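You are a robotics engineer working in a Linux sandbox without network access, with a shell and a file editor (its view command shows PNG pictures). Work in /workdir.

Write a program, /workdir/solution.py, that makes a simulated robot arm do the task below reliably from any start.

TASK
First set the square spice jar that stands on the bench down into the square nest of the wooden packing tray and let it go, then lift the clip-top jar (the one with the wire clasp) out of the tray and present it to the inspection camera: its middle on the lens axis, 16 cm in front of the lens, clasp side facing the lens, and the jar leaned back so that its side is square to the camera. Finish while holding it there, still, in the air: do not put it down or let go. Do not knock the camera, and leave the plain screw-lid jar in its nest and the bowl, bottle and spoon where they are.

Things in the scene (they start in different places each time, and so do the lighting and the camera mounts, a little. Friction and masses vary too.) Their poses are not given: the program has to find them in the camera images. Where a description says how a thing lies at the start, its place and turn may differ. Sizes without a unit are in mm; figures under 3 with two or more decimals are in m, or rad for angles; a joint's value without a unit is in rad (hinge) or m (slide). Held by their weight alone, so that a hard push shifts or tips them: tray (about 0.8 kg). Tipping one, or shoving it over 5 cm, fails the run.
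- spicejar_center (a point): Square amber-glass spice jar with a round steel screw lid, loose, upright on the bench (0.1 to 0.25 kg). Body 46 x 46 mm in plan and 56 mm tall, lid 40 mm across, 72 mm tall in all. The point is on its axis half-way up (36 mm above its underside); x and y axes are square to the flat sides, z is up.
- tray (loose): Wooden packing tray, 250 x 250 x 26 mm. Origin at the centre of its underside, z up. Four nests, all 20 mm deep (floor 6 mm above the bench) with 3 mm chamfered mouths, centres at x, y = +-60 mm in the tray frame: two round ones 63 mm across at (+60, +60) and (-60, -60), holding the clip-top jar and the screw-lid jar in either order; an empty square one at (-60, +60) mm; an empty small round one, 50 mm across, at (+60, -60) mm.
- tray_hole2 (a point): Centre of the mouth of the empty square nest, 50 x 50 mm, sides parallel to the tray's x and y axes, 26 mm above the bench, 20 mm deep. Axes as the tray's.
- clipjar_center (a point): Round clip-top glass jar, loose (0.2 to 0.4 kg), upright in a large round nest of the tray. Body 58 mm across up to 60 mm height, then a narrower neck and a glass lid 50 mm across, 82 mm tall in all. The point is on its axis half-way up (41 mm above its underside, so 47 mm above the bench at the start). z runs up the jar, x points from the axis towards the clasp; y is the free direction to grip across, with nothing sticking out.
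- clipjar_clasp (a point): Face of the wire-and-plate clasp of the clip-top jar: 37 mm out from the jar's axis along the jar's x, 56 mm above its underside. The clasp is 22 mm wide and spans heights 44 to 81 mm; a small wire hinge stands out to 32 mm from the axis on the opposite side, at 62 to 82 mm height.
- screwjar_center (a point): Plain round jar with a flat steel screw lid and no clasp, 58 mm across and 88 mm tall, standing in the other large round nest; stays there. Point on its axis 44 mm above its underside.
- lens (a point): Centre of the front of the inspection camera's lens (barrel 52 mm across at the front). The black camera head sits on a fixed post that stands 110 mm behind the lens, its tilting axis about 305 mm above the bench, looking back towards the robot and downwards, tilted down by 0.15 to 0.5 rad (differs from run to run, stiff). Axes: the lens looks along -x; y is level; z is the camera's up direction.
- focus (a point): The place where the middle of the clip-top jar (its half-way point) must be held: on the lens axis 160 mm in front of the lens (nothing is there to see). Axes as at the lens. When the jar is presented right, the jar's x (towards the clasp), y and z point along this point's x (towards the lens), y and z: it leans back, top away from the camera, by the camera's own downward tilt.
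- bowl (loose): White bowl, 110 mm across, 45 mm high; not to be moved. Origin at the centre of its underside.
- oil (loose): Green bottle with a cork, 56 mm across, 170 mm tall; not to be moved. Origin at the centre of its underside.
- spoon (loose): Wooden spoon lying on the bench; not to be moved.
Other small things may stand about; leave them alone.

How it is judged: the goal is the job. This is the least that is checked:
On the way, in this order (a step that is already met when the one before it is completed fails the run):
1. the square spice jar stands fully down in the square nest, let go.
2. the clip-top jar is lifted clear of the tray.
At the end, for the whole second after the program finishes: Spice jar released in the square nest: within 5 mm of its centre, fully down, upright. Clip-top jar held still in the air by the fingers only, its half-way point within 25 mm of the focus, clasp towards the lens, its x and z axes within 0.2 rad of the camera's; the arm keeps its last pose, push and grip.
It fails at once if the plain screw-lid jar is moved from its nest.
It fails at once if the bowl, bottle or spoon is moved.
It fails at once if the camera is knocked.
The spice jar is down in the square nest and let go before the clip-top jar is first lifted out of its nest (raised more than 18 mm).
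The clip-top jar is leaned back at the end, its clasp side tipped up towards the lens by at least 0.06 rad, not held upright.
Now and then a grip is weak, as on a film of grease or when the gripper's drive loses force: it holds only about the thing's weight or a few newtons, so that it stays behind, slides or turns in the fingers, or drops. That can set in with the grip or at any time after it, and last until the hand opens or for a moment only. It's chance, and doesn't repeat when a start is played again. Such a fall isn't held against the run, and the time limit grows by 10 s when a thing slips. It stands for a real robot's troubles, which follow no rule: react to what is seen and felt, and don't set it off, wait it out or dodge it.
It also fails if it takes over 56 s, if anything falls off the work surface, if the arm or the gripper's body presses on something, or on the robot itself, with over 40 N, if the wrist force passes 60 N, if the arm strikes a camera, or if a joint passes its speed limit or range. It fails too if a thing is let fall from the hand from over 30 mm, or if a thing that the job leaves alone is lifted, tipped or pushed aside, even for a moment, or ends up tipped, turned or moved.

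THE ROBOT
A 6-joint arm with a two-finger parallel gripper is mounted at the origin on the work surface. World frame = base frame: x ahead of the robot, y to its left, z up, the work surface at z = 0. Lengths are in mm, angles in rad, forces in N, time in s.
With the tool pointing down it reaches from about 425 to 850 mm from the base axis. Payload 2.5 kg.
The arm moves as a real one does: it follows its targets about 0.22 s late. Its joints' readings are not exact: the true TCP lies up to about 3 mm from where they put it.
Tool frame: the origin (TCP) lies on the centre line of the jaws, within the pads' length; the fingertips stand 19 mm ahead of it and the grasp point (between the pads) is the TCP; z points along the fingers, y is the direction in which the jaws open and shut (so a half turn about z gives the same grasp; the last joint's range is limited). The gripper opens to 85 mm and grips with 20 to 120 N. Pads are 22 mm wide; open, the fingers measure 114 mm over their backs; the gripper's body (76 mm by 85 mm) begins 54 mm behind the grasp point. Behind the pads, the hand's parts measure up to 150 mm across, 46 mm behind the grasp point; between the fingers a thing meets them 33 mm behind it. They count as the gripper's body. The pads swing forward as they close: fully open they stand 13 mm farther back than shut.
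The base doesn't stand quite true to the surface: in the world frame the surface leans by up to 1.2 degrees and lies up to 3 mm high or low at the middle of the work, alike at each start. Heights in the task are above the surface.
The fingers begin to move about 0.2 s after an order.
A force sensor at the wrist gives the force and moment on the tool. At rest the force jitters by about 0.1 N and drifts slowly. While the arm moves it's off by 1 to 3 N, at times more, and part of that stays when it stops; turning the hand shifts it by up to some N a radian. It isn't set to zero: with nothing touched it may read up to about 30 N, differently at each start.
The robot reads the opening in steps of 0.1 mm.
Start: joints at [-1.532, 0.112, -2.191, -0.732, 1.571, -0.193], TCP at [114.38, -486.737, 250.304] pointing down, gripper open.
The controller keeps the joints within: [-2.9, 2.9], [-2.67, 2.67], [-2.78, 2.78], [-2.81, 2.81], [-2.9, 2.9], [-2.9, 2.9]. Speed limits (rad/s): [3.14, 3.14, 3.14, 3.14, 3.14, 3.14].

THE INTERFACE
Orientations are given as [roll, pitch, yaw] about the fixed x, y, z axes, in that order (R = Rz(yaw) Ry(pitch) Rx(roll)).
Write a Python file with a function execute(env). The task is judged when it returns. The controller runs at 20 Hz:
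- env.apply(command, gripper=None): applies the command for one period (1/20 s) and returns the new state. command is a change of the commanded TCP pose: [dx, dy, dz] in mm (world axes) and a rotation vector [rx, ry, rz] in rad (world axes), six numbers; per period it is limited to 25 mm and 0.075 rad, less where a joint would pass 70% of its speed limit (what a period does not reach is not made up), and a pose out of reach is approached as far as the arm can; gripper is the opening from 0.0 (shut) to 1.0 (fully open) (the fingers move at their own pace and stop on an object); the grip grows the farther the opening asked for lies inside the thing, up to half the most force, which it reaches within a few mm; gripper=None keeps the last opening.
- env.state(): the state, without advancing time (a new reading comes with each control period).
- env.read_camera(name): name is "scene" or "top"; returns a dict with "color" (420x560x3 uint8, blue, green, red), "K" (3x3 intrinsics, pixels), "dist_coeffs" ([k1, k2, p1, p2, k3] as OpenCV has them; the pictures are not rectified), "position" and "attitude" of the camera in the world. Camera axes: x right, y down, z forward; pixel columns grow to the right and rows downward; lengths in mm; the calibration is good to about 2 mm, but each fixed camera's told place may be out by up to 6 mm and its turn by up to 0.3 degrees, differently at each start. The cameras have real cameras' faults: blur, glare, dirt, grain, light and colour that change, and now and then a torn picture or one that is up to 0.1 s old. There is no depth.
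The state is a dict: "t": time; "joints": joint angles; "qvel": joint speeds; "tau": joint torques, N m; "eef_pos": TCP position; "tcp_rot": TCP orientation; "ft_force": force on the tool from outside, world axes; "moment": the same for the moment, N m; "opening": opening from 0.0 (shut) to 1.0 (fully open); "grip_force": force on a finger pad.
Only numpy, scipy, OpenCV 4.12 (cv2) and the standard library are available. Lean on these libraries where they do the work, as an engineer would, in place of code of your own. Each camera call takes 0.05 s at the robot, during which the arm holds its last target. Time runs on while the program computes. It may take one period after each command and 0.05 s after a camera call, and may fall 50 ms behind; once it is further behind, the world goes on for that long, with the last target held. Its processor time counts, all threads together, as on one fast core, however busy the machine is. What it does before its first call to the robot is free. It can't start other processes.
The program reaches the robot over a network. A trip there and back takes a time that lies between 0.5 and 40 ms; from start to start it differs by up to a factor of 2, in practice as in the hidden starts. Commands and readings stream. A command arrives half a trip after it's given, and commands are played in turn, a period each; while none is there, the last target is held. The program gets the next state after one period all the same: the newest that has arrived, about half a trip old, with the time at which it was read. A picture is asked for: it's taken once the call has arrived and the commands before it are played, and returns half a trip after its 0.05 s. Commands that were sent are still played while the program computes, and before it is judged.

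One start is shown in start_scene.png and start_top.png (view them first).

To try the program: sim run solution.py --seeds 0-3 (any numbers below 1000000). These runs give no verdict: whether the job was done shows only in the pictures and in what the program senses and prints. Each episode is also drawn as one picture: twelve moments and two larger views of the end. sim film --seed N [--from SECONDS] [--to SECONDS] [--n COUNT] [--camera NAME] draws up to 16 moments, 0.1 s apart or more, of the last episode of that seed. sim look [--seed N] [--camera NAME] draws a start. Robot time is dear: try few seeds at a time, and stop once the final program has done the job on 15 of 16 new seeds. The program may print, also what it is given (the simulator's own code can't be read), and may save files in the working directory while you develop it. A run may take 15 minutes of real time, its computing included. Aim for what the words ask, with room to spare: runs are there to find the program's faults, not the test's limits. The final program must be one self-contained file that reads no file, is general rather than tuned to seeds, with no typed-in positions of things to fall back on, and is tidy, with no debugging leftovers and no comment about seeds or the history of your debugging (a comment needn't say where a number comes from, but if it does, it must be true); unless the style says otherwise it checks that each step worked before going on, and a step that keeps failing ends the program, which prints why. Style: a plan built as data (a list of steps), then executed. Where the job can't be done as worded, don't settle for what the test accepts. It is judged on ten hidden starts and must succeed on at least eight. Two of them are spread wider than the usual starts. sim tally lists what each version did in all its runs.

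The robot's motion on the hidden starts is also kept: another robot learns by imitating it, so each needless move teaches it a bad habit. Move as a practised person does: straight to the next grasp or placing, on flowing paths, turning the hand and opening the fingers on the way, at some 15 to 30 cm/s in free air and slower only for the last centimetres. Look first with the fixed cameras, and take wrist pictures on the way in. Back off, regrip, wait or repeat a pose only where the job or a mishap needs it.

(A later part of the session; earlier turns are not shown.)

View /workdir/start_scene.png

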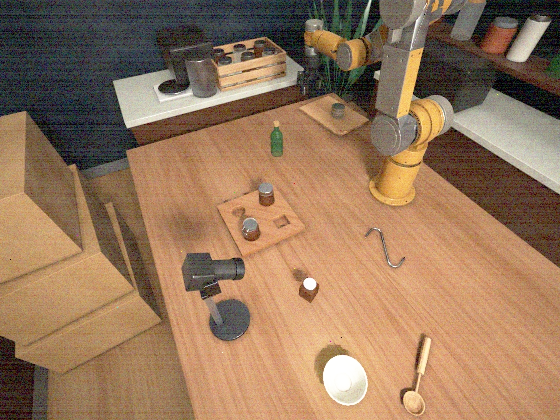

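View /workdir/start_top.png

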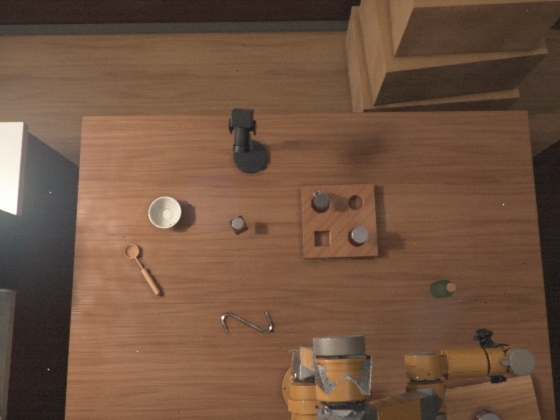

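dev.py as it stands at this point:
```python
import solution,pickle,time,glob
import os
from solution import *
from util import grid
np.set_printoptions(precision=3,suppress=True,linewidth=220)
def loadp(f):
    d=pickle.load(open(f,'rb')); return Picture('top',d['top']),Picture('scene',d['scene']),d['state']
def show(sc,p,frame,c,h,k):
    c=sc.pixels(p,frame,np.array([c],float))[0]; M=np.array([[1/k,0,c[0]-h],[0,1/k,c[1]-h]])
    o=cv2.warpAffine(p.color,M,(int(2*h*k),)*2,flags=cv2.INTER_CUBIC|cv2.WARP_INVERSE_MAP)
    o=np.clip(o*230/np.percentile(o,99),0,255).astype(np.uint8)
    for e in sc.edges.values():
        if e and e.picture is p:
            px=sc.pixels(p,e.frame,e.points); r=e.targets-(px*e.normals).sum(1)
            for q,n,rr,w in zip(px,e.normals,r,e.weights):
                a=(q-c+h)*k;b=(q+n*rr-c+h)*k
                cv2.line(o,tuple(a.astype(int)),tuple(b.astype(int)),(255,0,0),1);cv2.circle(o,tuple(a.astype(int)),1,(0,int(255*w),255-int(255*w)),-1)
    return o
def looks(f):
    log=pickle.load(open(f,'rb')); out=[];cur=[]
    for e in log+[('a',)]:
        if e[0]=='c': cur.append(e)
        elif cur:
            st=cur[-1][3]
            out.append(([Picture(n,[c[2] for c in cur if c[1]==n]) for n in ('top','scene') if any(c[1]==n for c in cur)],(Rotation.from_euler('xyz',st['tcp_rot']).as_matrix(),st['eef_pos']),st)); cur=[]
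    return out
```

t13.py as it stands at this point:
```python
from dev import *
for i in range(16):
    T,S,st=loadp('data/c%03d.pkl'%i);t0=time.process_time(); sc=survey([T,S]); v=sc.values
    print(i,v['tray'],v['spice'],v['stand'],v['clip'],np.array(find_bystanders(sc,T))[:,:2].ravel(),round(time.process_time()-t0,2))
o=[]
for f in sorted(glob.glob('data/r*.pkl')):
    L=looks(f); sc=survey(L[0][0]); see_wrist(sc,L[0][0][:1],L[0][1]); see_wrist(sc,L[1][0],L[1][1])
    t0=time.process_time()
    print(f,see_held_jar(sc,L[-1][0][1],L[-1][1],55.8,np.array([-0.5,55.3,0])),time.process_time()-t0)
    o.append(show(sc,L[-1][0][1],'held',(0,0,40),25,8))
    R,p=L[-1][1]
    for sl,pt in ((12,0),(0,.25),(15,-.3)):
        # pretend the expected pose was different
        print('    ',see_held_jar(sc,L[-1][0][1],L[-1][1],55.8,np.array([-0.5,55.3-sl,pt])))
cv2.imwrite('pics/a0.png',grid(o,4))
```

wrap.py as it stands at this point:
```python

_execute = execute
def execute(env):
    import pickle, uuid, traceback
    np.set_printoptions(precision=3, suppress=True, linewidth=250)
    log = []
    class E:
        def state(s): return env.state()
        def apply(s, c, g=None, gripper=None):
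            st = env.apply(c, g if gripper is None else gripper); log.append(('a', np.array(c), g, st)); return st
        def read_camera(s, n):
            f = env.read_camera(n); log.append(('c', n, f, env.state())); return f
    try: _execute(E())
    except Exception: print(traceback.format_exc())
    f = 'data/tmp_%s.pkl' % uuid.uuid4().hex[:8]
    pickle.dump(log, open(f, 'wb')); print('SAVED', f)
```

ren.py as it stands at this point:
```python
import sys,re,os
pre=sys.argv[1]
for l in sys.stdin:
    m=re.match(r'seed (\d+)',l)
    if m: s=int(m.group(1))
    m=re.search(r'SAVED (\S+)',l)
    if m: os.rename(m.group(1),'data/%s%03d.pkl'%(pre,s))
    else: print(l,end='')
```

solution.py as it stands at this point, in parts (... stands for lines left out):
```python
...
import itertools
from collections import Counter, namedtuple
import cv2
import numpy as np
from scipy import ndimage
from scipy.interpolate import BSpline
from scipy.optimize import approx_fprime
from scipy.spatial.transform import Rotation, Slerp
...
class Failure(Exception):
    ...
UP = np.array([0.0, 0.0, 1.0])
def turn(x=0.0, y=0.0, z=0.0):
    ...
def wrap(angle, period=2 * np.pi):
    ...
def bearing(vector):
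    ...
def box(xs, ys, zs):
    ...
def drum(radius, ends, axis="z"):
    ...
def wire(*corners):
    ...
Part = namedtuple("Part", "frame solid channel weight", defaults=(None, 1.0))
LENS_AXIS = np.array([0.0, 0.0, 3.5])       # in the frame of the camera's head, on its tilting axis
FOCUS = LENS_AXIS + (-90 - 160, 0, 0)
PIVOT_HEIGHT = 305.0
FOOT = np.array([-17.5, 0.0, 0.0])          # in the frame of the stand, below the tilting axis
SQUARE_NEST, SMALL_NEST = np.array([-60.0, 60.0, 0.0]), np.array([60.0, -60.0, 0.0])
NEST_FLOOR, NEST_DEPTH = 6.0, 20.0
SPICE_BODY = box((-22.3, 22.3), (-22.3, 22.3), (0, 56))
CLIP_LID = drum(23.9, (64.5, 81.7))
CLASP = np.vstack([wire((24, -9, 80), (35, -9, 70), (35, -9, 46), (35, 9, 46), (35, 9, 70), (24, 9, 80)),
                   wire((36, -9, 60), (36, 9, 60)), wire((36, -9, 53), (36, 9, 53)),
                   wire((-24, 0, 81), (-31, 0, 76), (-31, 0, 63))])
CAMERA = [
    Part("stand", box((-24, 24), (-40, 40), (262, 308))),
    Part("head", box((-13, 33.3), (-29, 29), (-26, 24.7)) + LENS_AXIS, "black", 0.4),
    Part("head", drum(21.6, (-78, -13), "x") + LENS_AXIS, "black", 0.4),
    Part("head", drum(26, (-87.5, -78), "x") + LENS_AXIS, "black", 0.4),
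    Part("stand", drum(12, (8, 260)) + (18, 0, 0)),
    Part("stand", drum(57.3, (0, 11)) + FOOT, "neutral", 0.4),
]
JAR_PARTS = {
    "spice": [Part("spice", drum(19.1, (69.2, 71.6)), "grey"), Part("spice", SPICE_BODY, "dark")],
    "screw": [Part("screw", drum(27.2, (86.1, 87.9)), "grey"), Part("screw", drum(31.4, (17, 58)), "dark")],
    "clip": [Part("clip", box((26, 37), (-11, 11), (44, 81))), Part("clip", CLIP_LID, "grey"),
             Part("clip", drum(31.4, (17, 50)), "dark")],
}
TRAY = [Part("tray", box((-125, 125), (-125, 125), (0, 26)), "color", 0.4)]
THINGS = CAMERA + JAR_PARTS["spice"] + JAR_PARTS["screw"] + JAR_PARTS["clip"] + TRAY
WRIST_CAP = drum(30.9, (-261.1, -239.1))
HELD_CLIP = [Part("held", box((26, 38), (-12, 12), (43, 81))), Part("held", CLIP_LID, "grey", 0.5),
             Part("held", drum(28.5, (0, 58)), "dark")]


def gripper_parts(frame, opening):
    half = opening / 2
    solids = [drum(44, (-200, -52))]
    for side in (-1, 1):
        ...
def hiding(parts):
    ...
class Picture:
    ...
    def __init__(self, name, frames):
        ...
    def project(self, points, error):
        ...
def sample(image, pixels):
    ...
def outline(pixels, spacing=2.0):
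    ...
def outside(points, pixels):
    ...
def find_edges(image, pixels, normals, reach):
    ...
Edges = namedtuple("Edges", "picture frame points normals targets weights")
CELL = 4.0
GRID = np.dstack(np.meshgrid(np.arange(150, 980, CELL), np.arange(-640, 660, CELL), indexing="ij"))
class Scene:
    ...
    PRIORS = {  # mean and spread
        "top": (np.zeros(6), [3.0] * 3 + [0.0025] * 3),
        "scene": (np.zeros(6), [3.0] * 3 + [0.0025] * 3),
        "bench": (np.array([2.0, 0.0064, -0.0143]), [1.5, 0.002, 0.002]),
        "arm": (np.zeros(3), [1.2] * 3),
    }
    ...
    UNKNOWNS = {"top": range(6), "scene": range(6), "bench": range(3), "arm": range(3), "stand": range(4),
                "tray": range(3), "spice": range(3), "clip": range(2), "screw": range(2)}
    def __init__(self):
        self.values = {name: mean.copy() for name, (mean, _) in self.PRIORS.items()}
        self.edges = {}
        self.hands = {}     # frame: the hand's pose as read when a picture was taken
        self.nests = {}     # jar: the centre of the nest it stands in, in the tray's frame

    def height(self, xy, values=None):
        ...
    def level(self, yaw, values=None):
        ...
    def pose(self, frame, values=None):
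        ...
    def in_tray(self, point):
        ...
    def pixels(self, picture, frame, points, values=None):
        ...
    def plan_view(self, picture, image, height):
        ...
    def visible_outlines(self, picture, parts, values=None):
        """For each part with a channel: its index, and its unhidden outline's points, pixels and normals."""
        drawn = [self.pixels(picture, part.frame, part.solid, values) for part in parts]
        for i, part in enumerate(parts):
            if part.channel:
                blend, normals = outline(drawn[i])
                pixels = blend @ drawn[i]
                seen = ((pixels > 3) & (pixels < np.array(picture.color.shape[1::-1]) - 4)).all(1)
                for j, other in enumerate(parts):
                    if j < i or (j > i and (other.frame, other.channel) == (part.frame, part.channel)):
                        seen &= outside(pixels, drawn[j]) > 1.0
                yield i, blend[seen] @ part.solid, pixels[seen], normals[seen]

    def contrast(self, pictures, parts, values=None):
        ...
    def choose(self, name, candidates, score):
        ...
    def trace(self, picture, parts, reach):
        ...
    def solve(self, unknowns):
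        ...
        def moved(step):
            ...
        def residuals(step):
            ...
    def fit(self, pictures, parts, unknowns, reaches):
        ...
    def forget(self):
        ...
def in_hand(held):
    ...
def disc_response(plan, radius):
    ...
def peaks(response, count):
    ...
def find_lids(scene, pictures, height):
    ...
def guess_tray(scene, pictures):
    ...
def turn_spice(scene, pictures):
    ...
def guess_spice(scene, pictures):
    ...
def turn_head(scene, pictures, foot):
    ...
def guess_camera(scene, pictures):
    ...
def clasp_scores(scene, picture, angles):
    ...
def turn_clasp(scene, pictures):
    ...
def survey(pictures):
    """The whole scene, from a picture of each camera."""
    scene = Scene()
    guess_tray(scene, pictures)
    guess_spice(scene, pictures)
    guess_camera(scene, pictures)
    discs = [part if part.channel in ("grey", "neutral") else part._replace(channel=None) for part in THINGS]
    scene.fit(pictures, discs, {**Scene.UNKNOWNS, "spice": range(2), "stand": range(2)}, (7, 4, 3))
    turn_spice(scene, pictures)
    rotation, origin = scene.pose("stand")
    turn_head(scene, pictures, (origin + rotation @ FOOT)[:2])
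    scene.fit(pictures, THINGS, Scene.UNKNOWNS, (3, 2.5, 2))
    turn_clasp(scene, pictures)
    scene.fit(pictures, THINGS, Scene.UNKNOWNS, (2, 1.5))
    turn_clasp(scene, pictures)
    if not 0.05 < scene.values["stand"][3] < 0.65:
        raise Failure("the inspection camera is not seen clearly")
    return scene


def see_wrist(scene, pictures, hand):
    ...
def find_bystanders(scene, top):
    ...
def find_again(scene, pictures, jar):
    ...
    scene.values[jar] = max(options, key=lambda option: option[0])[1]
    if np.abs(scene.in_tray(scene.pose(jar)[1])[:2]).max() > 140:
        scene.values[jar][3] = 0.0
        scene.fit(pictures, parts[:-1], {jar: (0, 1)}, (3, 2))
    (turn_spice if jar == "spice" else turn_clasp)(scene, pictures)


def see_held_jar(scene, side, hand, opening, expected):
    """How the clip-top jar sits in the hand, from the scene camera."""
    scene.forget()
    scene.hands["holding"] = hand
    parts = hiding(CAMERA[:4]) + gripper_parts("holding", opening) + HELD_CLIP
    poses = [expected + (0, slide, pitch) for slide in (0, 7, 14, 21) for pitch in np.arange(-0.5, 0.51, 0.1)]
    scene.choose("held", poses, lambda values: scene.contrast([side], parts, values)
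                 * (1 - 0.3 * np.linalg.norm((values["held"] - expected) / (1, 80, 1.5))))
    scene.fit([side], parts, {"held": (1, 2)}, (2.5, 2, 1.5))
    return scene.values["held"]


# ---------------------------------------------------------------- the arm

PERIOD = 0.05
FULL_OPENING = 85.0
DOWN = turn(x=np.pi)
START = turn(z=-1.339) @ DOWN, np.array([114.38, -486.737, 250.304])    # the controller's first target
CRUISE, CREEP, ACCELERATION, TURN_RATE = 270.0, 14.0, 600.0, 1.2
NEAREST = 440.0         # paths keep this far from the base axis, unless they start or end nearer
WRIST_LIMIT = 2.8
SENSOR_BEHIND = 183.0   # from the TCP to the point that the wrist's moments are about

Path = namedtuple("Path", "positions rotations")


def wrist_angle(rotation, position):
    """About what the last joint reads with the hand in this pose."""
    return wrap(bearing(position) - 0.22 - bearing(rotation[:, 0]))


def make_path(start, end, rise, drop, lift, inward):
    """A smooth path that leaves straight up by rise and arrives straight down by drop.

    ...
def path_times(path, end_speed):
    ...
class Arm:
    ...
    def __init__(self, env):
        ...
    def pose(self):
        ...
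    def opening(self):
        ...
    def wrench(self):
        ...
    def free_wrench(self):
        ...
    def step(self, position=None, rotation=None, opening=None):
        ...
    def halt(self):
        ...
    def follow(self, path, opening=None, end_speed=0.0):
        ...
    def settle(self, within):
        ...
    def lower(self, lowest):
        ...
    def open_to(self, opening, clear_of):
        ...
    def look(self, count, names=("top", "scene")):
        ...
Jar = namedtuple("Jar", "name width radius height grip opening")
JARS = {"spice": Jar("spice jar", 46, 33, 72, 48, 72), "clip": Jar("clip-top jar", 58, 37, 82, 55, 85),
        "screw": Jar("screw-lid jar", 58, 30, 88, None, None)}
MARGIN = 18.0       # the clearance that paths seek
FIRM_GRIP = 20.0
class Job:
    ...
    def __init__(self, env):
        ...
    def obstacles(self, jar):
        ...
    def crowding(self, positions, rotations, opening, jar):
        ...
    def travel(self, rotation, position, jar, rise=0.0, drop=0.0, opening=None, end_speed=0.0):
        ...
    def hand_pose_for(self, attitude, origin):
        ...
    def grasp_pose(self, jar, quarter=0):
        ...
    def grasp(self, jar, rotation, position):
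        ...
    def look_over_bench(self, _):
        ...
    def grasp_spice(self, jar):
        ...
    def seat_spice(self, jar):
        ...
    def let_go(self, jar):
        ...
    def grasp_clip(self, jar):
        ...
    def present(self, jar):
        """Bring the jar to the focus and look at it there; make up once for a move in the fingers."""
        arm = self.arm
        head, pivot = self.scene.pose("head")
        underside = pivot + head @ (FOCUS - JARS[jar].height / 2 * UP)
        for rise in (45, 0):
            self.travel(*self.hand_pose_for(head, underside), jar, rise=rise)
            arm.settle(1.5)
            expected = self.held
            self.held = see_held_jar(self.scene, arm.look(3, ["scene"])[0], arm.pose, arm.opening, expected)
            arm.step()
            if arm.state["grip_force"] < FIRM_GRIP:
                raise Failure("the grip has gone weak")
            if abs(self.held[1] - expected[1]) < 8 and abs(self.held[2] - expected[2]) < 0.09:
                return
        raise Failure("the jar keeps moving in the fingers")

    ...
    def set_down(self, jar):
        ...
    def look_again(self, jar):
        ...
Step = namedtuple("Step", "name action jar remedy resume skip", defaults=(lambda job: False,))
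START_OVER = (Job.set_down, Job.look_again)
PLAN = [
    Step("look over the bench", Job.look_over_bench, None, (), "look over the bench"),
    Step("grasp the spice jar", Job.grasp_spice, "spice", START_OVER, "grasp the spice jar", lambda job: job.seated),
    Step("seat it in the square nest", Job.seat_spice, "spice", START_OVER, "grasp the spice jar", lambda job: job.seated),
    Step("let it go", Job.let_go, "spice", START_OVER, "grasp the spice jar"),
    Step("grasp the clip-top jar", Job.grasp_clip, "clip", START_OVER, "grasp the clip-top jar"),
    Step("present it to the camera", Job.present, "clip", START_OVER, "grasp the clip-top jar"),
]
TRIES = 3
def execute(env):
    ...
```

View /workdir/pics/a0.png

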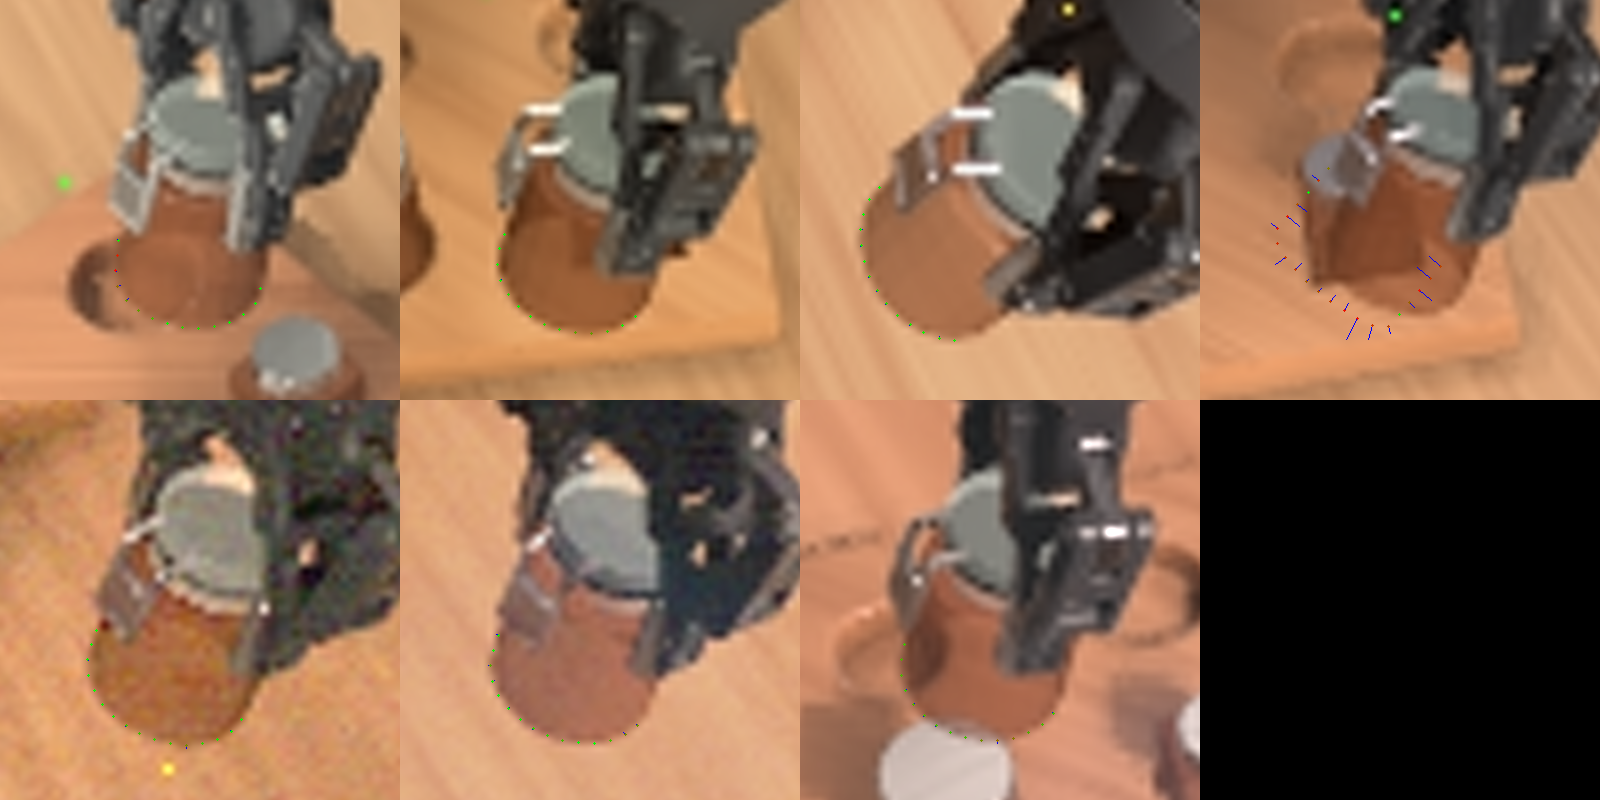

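```bash
cd /workdir; python3 - <<'E'
s=open('solution.py').read()
a=s.index("def see_held_jar");b=s.index("# ---------------------------------------------------------------- the arm")
s=s[:a]+'''def see_held_jar(scene, side, hand, opening, expected):
    """How the clip-top jar sits in the hand, from how its glass dims what the scene camera saw at the start.

    A pose far from the expected one is taken only on clear evidence.
    """
    scene.forget()
    scene.hands["holding"] = hand
    before, changed = scene.background
    dimming = 100 * np.log((before.color[..., 1:].sum(2) + 20) / (side.color[..., 1:].sum(2) + 20))
    side.channel["dimming"] = dimming
    parts = changed + hiding(CAMERA[:4] + JAR_PARTS["spice"]) + gripper_parts("holding", opening) + HELD_CLIP

    def evidence(values):
        (_, _, pixels, normals), = scene.visible_outlines(side, parts, values)
        if len(pixels) == 0:
            return 0.0
        steps = find_edges(dimming, pixels, normals, 1.0)[1]
        far = np.linalg.norm((values["held"] - expected) / (1, 8, 0.12))
        return np.sum(np.minimum(steps / 14, 1) - 0.5) - 3 * min(far, 1)

    scene.choose("held", [expected + (0, slide, pitch) for slide in np.arange(-5, 26, 5) for pitch in np.arange(-0.56, 0.17, 0.08)],
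                 evidence)
    if evidence(scene.values) < 2:
        return expected
    scene.fit([side], parts, {"held": (1, 2)}, (1.5, 1.5))
    return scene.values["held"]


'''+s[b:]
s=s.replace('''HELD_CLIP = [Part("held", box((26, 38), (-12, 12), (43, 81))), Part("held", CLIP_LID, "grey", 0.5),
             Part("held", drum(28.5, (0, 58)), "dark")]''','''HELD_CLIP = [Part("held", box((26, 38), (-12, 12), (43, 81))), Part("held", CLIP_LID),
             Part("held", drum(28.5, (0, 58)), "dimming")]''')
s=s.replace('''        raise Failure("the inspection camera is not seen clearly")
''','''        raise Failure("the inspection camera is not seen clearly")
    for jar in ("spice", "clip"):
        scene.values[jar + " at start"] = scene.values[jar].copy()
    scene.background = pictures[1], [Part(jar + " at start", part.solid) for jar in ("spice", "clip") for part in JAR_PARTS[jar]]
''')
s=s.replace('''        self.nests = {}     # jar: the centre of the nest it stands in, in the tray's frame
''','''        self.nests = {}     # jar: the centre of the nest it stands in, in the tray's frame
        self.background = None  # the scene camera's first picture, and the parts in it that will be moved
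''')
s=s.replace('''        drawn = [self.pixels(picture, part.frame, part.solid, values) for part in parts]
''','''        poses = {frame: self.pose(frame, values) for frame in {part.frame for part in parts}}
        error = (values or self.values)[picture.name]
        drawn = [picture.project(part.solid @ poses[part.frame][0].T + poses[part.frame][1], error) for part in parts]
''')
open('solution.py','w').write(s)
E
cat > t13.py <<'E'
from dev import *
import sys
o=[]
for f in sorted(glob.glob('data/%s*.pkl'%sys.argv[1])):
    L=looks(f); sc=survey(L[0][0]); see_wrist(sc,L[0][0][:1],L[0][1]); see_wrist(sc,L[1][0],L[1][1])
    T,t=sc.pose('tray'); sc.values['spice']=np.r_[(t+T@SQUARE_NEST)[:2],sc.values['tray'][2],6]
    t0=time.process_time(); S=L[-1][0][-1]
    print(f,see_held_jar(sc,S,L[-1][1],55.8,np.array([-0.5,55.3,0])),round(time.process_time()-t0,2),end='   ')
    o.append(show(sc,S,'held',(0,0,40),25,8)); c=S.color; S.color=np.dstack([np.clip(S.channel['dimming']*2+60,0,255)]*3); o.append(show(sc,S,'held',(0,0,40),25,8)); S.color=c
    for sl,pt in ((12,0),(0,.25),(15,.4)):
        print(see_held_jar(sc,S,L[-1][1],55.8,np.array([-0.5,55.3-sl,pt]))[1:],end='')
    print()
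cv2.imwrite('pics/a0.png',grid(o,4 if len(o)<17 else 6))
E
OMP_NUM_THREADS=1 python3 t13.py r
```

View /workdir/pics/a0.png

```text
data/r001.pkl [-0.5   57.213 -0.031] 0.1   [43.3  0. ][55.3   0.25][40.3  0.4]
data/r002.pkl [-0.5   53.972  0.006] 0.1   [53.861  0.006][53.948  0.006][53.972  0.006]
data/r003.pkl [-0.5   51.031  0.022] 0.1   [50.926  0.023][50.971  0.023][50.762  0.025]
data/r004.pkl [-0.5   55.208  0.017] 0.09   [43.3  0. ][55.09   0.254][40.3  0.4]
data/r005.pkl [-0.5   55.668 -0.009] 0.09   [55.57  -0.008][55.623 -0.008][55.666 -0.009]
data/r006.pkl [-0.5   53.428  0.014] 0.12   [52.146  0.043][53.136  0.022][53.241  0.02 ]
data/r007.pkl [-0.5   55.469 -0.01 ] 0.11   [55.426 -0.01 ][55.452 -0.01 ][55.451 -0.01 ]
```

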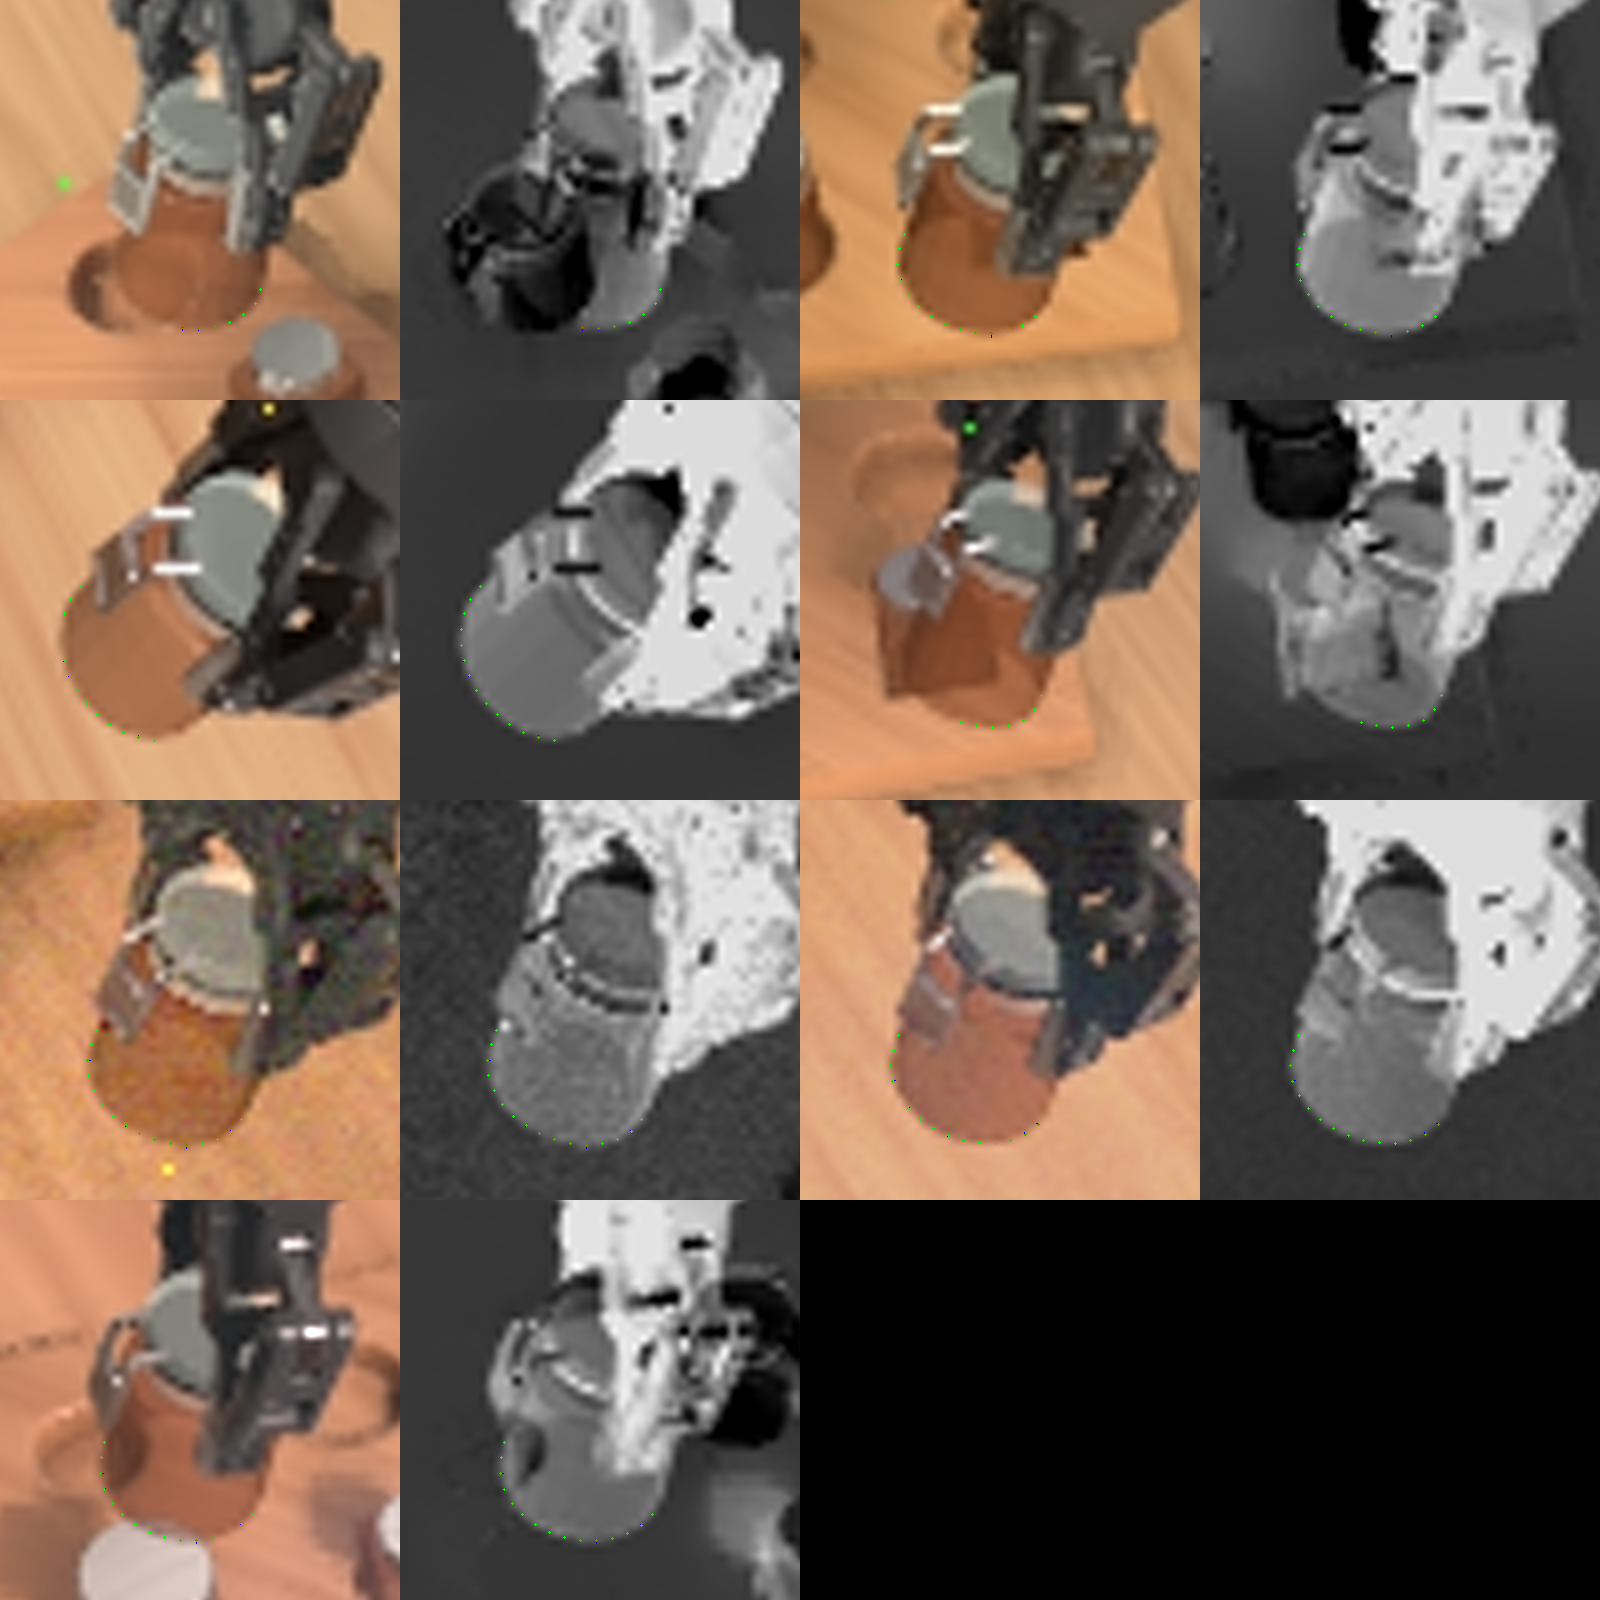

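```bash
cd /workdir; sed -i 's/abs(self.held\[1\] - expected\[1\]) < 8/abs(self.held[1] - expected[1]) < 10/' solution.py; cat > wrap.py <<'E'

_execute = execute
_jobs = []
_init = Job.__init__
def _i(s, env): _init(s, env); _jobs.append(s)
Job.__init__ = _i
_lower = Arm.lower
def _l(s, lowest):
    r = _lower(s, lowest)
    if r is None: print("  no touch", round(s.state['t'], 1))
    else:
        l = r[1]; print("  touch h=%.1f" % (r[0] - lowest - 7), "F", l[:3].round(1), "lever", (np.array([-231 * l[0] - 1000 * l[4], -231 * l[1] + 1000 * l[3]]) / l[2]).round(), "yaw %.2f" % bearing(s.rotation[:, 0]), "t", round(s.state['t'], 1))
    return r
Arm.lower = _l
_shj = see_held_jar
def see_held_jar(*a):
    r = _shj(*a); print("  held", a[-1], r); return r
_fol = Arm.follow
def _f(s, path, opening=None, end_speed=0.0):
    j = _jobs[0]; jar = "clip" if j.seated else "spice"
    c = j.crowding(path.positions[::3], path.rotations[::3].as_matrix(), opening or s.opening, jar).max()
    if c > 3: print("  crowding %.0f at t=%.1f" % (c, s.state['t']))
    _fol(s, path, opening, end_speed)
Arm.follow = _f
def execute(env):
    import pickle, uuid, traceback
    np.set_printoptions(precision=3, suppress=True, linewidth=250)
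    log = []
    class E:
        def state(s): return env.state()
        def apply(s, c, g=None):
            g = _inject(env, _jobs[0], g)
            st = env.apply(c, g); log.append(('a', np.array(c), g, st)); return st
        def read_camera(s, n):
            f = env.read_camera(n); log.append(('c', n, f, env.state())); return f
    try: _execute(E())
    except Exception: print(traceback.format_exc())
    for n in ('top', 'top'): E().read_camera(n)
    f = 'data/tmp_%s.pkl' % uuid.uuid4().hex[:8]
    pickle.dump(log, open(f, 'wb')); print('SAVED', f)
def _inject(env, job, g): return g
E
cat > fin.py <<'E'
from dev import *
import sys
o=[]
for k in sys.argv[2:]:
    f='data/%s%03d.pkl'%(sys.argv[1],int(k)); log=pickle.load(open(f,'rb')); C=[e for e in log if e[0]=='c']
    sc=survey([Picture(n,[e[2] for e in C[:12] if e[1]==n]) for n in('top','scene')]); sc.edges={}
    T=Picture('top',[e[2] for e in C if e[1]=='top'][-2:]); S=Picture('scene',[e[2] for e in C if e[1]=='scene'][-3:])
    a=show(sc,S,'head',FOCUS*0.7,75,3); b=show(sc,T,'tray',(0,60,0),75,3)
    cv2.putText(a,k,(5,25),0,0.8,(255,255,255),2); o+=[a,b]
cv2.imwrite('pics/fin.png',grid(o,4))
E
cat solution.py wrap.py > d2.py; sim run d2.py --seeds 20-27 | python3 ren.py s | grep -v "printed\|drawn"; python3 fin.py s 20 21 22 23 24 25 26 27
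```

View /workdir/pics/fin.png

```text
seed 20: ran (17.06 s, 0.65 s of it while the program computed)
  peaks (forces smoothed over 0.04 s; joint_speed as a share of its limit): {'wrist_N': 13.7, 'joint_speed': 0.5}
      touch h=-0.0 F [-6.5  2.8 13. ] lever [ 16. -14.] yaw 0.01 t 9.8
      crowding 17 at t=10.0
      held [-0.007 55.916  0.   ] [-0.007 52.7   -0.005]
    done
seed 21: ran (18.02 s, 0.6 s of it while the program computed)
  peaks (forces smoothed over 0.04 s; joint_speed as a share of its limit): {'wrist_N': 16.0, 'joint_speed': 0.36}
      touch h=0.6 F [-6.6  2.6 15.4] lever [ 14. -11.] yaw -0.29 t 10.5
      crowding 16 at t=10.8
      held [-0.03  55.968  0.   ] [-0.03  51.236  0.052]
    done
seed 22: ran (24.77 s, 0.7 s of it while the program computed)
  peaks (forces smoothed over 0.04 s; joint_speed as a share of its limit): {'wrist_N': 14.13, 'joint_speed': 0.41}
    could not seat it in the square nest: the jar slipped in the fingers
      touch h=24.8 F [-0.4 -0.6  7.8] lever [  1. -22.] yaw 0.11 t 7.7
      touch h=-0.3 F [-7.7  2.3 13.7] lever [ 11. -22.] yaw 0.10 t 18.0
      crowding 16 at t=18.3
      held [-0.084 55.966  0.   ] [-0.084 53.645  0.005]
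    done
seed 23: ran (16.86 s, 0.65 s of it while the program computed)
  peaks (forces smoothed over 0.04 s; joint_speed as a share of its limit): {'wrist_N': 6.38, 'joint_speed': 0.22}
      touch h=0.3 F [-1.3  0.5  7.5] lever [-16. -21.] yaw -0.27 t 9.9
      crowding 16 at t=10.1
      held [-0.06  55.888  0.   ] [-0.06  50.261  0.021]
    done
seed 24: ran (19.42 s, 0.56 s of it while the program computed)
  peaks (forces smoothed over 0.04 s; joint_speed as a share of its limit): {'wrist_N': 12.96, 'joint_speed': 0.31}
      touch h=19.4 F [-1.5  0.7  8.7] lever [30. -5.] yaw 0.01 t 10.3
      touch h=-0.4 F [-3.9  2.5 13.5] lever [ -8. -16.] yaw 0.01 t 12.3
      crowding 16 at t=12.6
      held [-0.059 55.932  0.   ] [-0.059 55.18  -0.069]
    done
seed 25: ran (17.28 s, 0.53 s of it while the program computed)
  peaks (forces smoothed over 0.04 s; joint_speed as a share of its limit): {'wrist_N': 7.18, 'joint_speed': 0.42}
      touch h=0.2 F [-1.1  0.8  7.1] lever [ 18. -22.] yaw -0.09 t 9.7
      crowding 17 at t=10.0
      held [-0.109 55.769  0.   ] [-0.109 51.716 -0.022]
    done
seed 26: ran (17.74 s, 0.42 s of it while the program computed)
  peaks (forces smoothed over 0.04 s; joint_speed as a share of its limit): {'wrist_N': 9.47, 'joint_speed': 0.31}
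      touch h=4.0 F [-1.7  2.4 11.5] lever [ -9. -25.] yaw -1.42 t 10.4
      crowding 15 at t=10.7
      held [-0.046 55.895  0.   ] [-0.046 53.128 -0.003]
    done
seed 27: ran (17.74 s, 0.63 s of it while the program computed)
  peaks (forces smoothed over 0.04 s; joint_speed as a share of its limit): {'wrist_N': 6.15, 'joint_speed': 0.27}
      touch h=0.0 F [-1.8  1.2  6.3] lever [  5. -33.] yaw -0.12 t 10.4
      crowding 16 at t=10.7
      held [-0.157 55.942  0.   ] [-0.157 52.703  0.05 ]
    done
8 run
```

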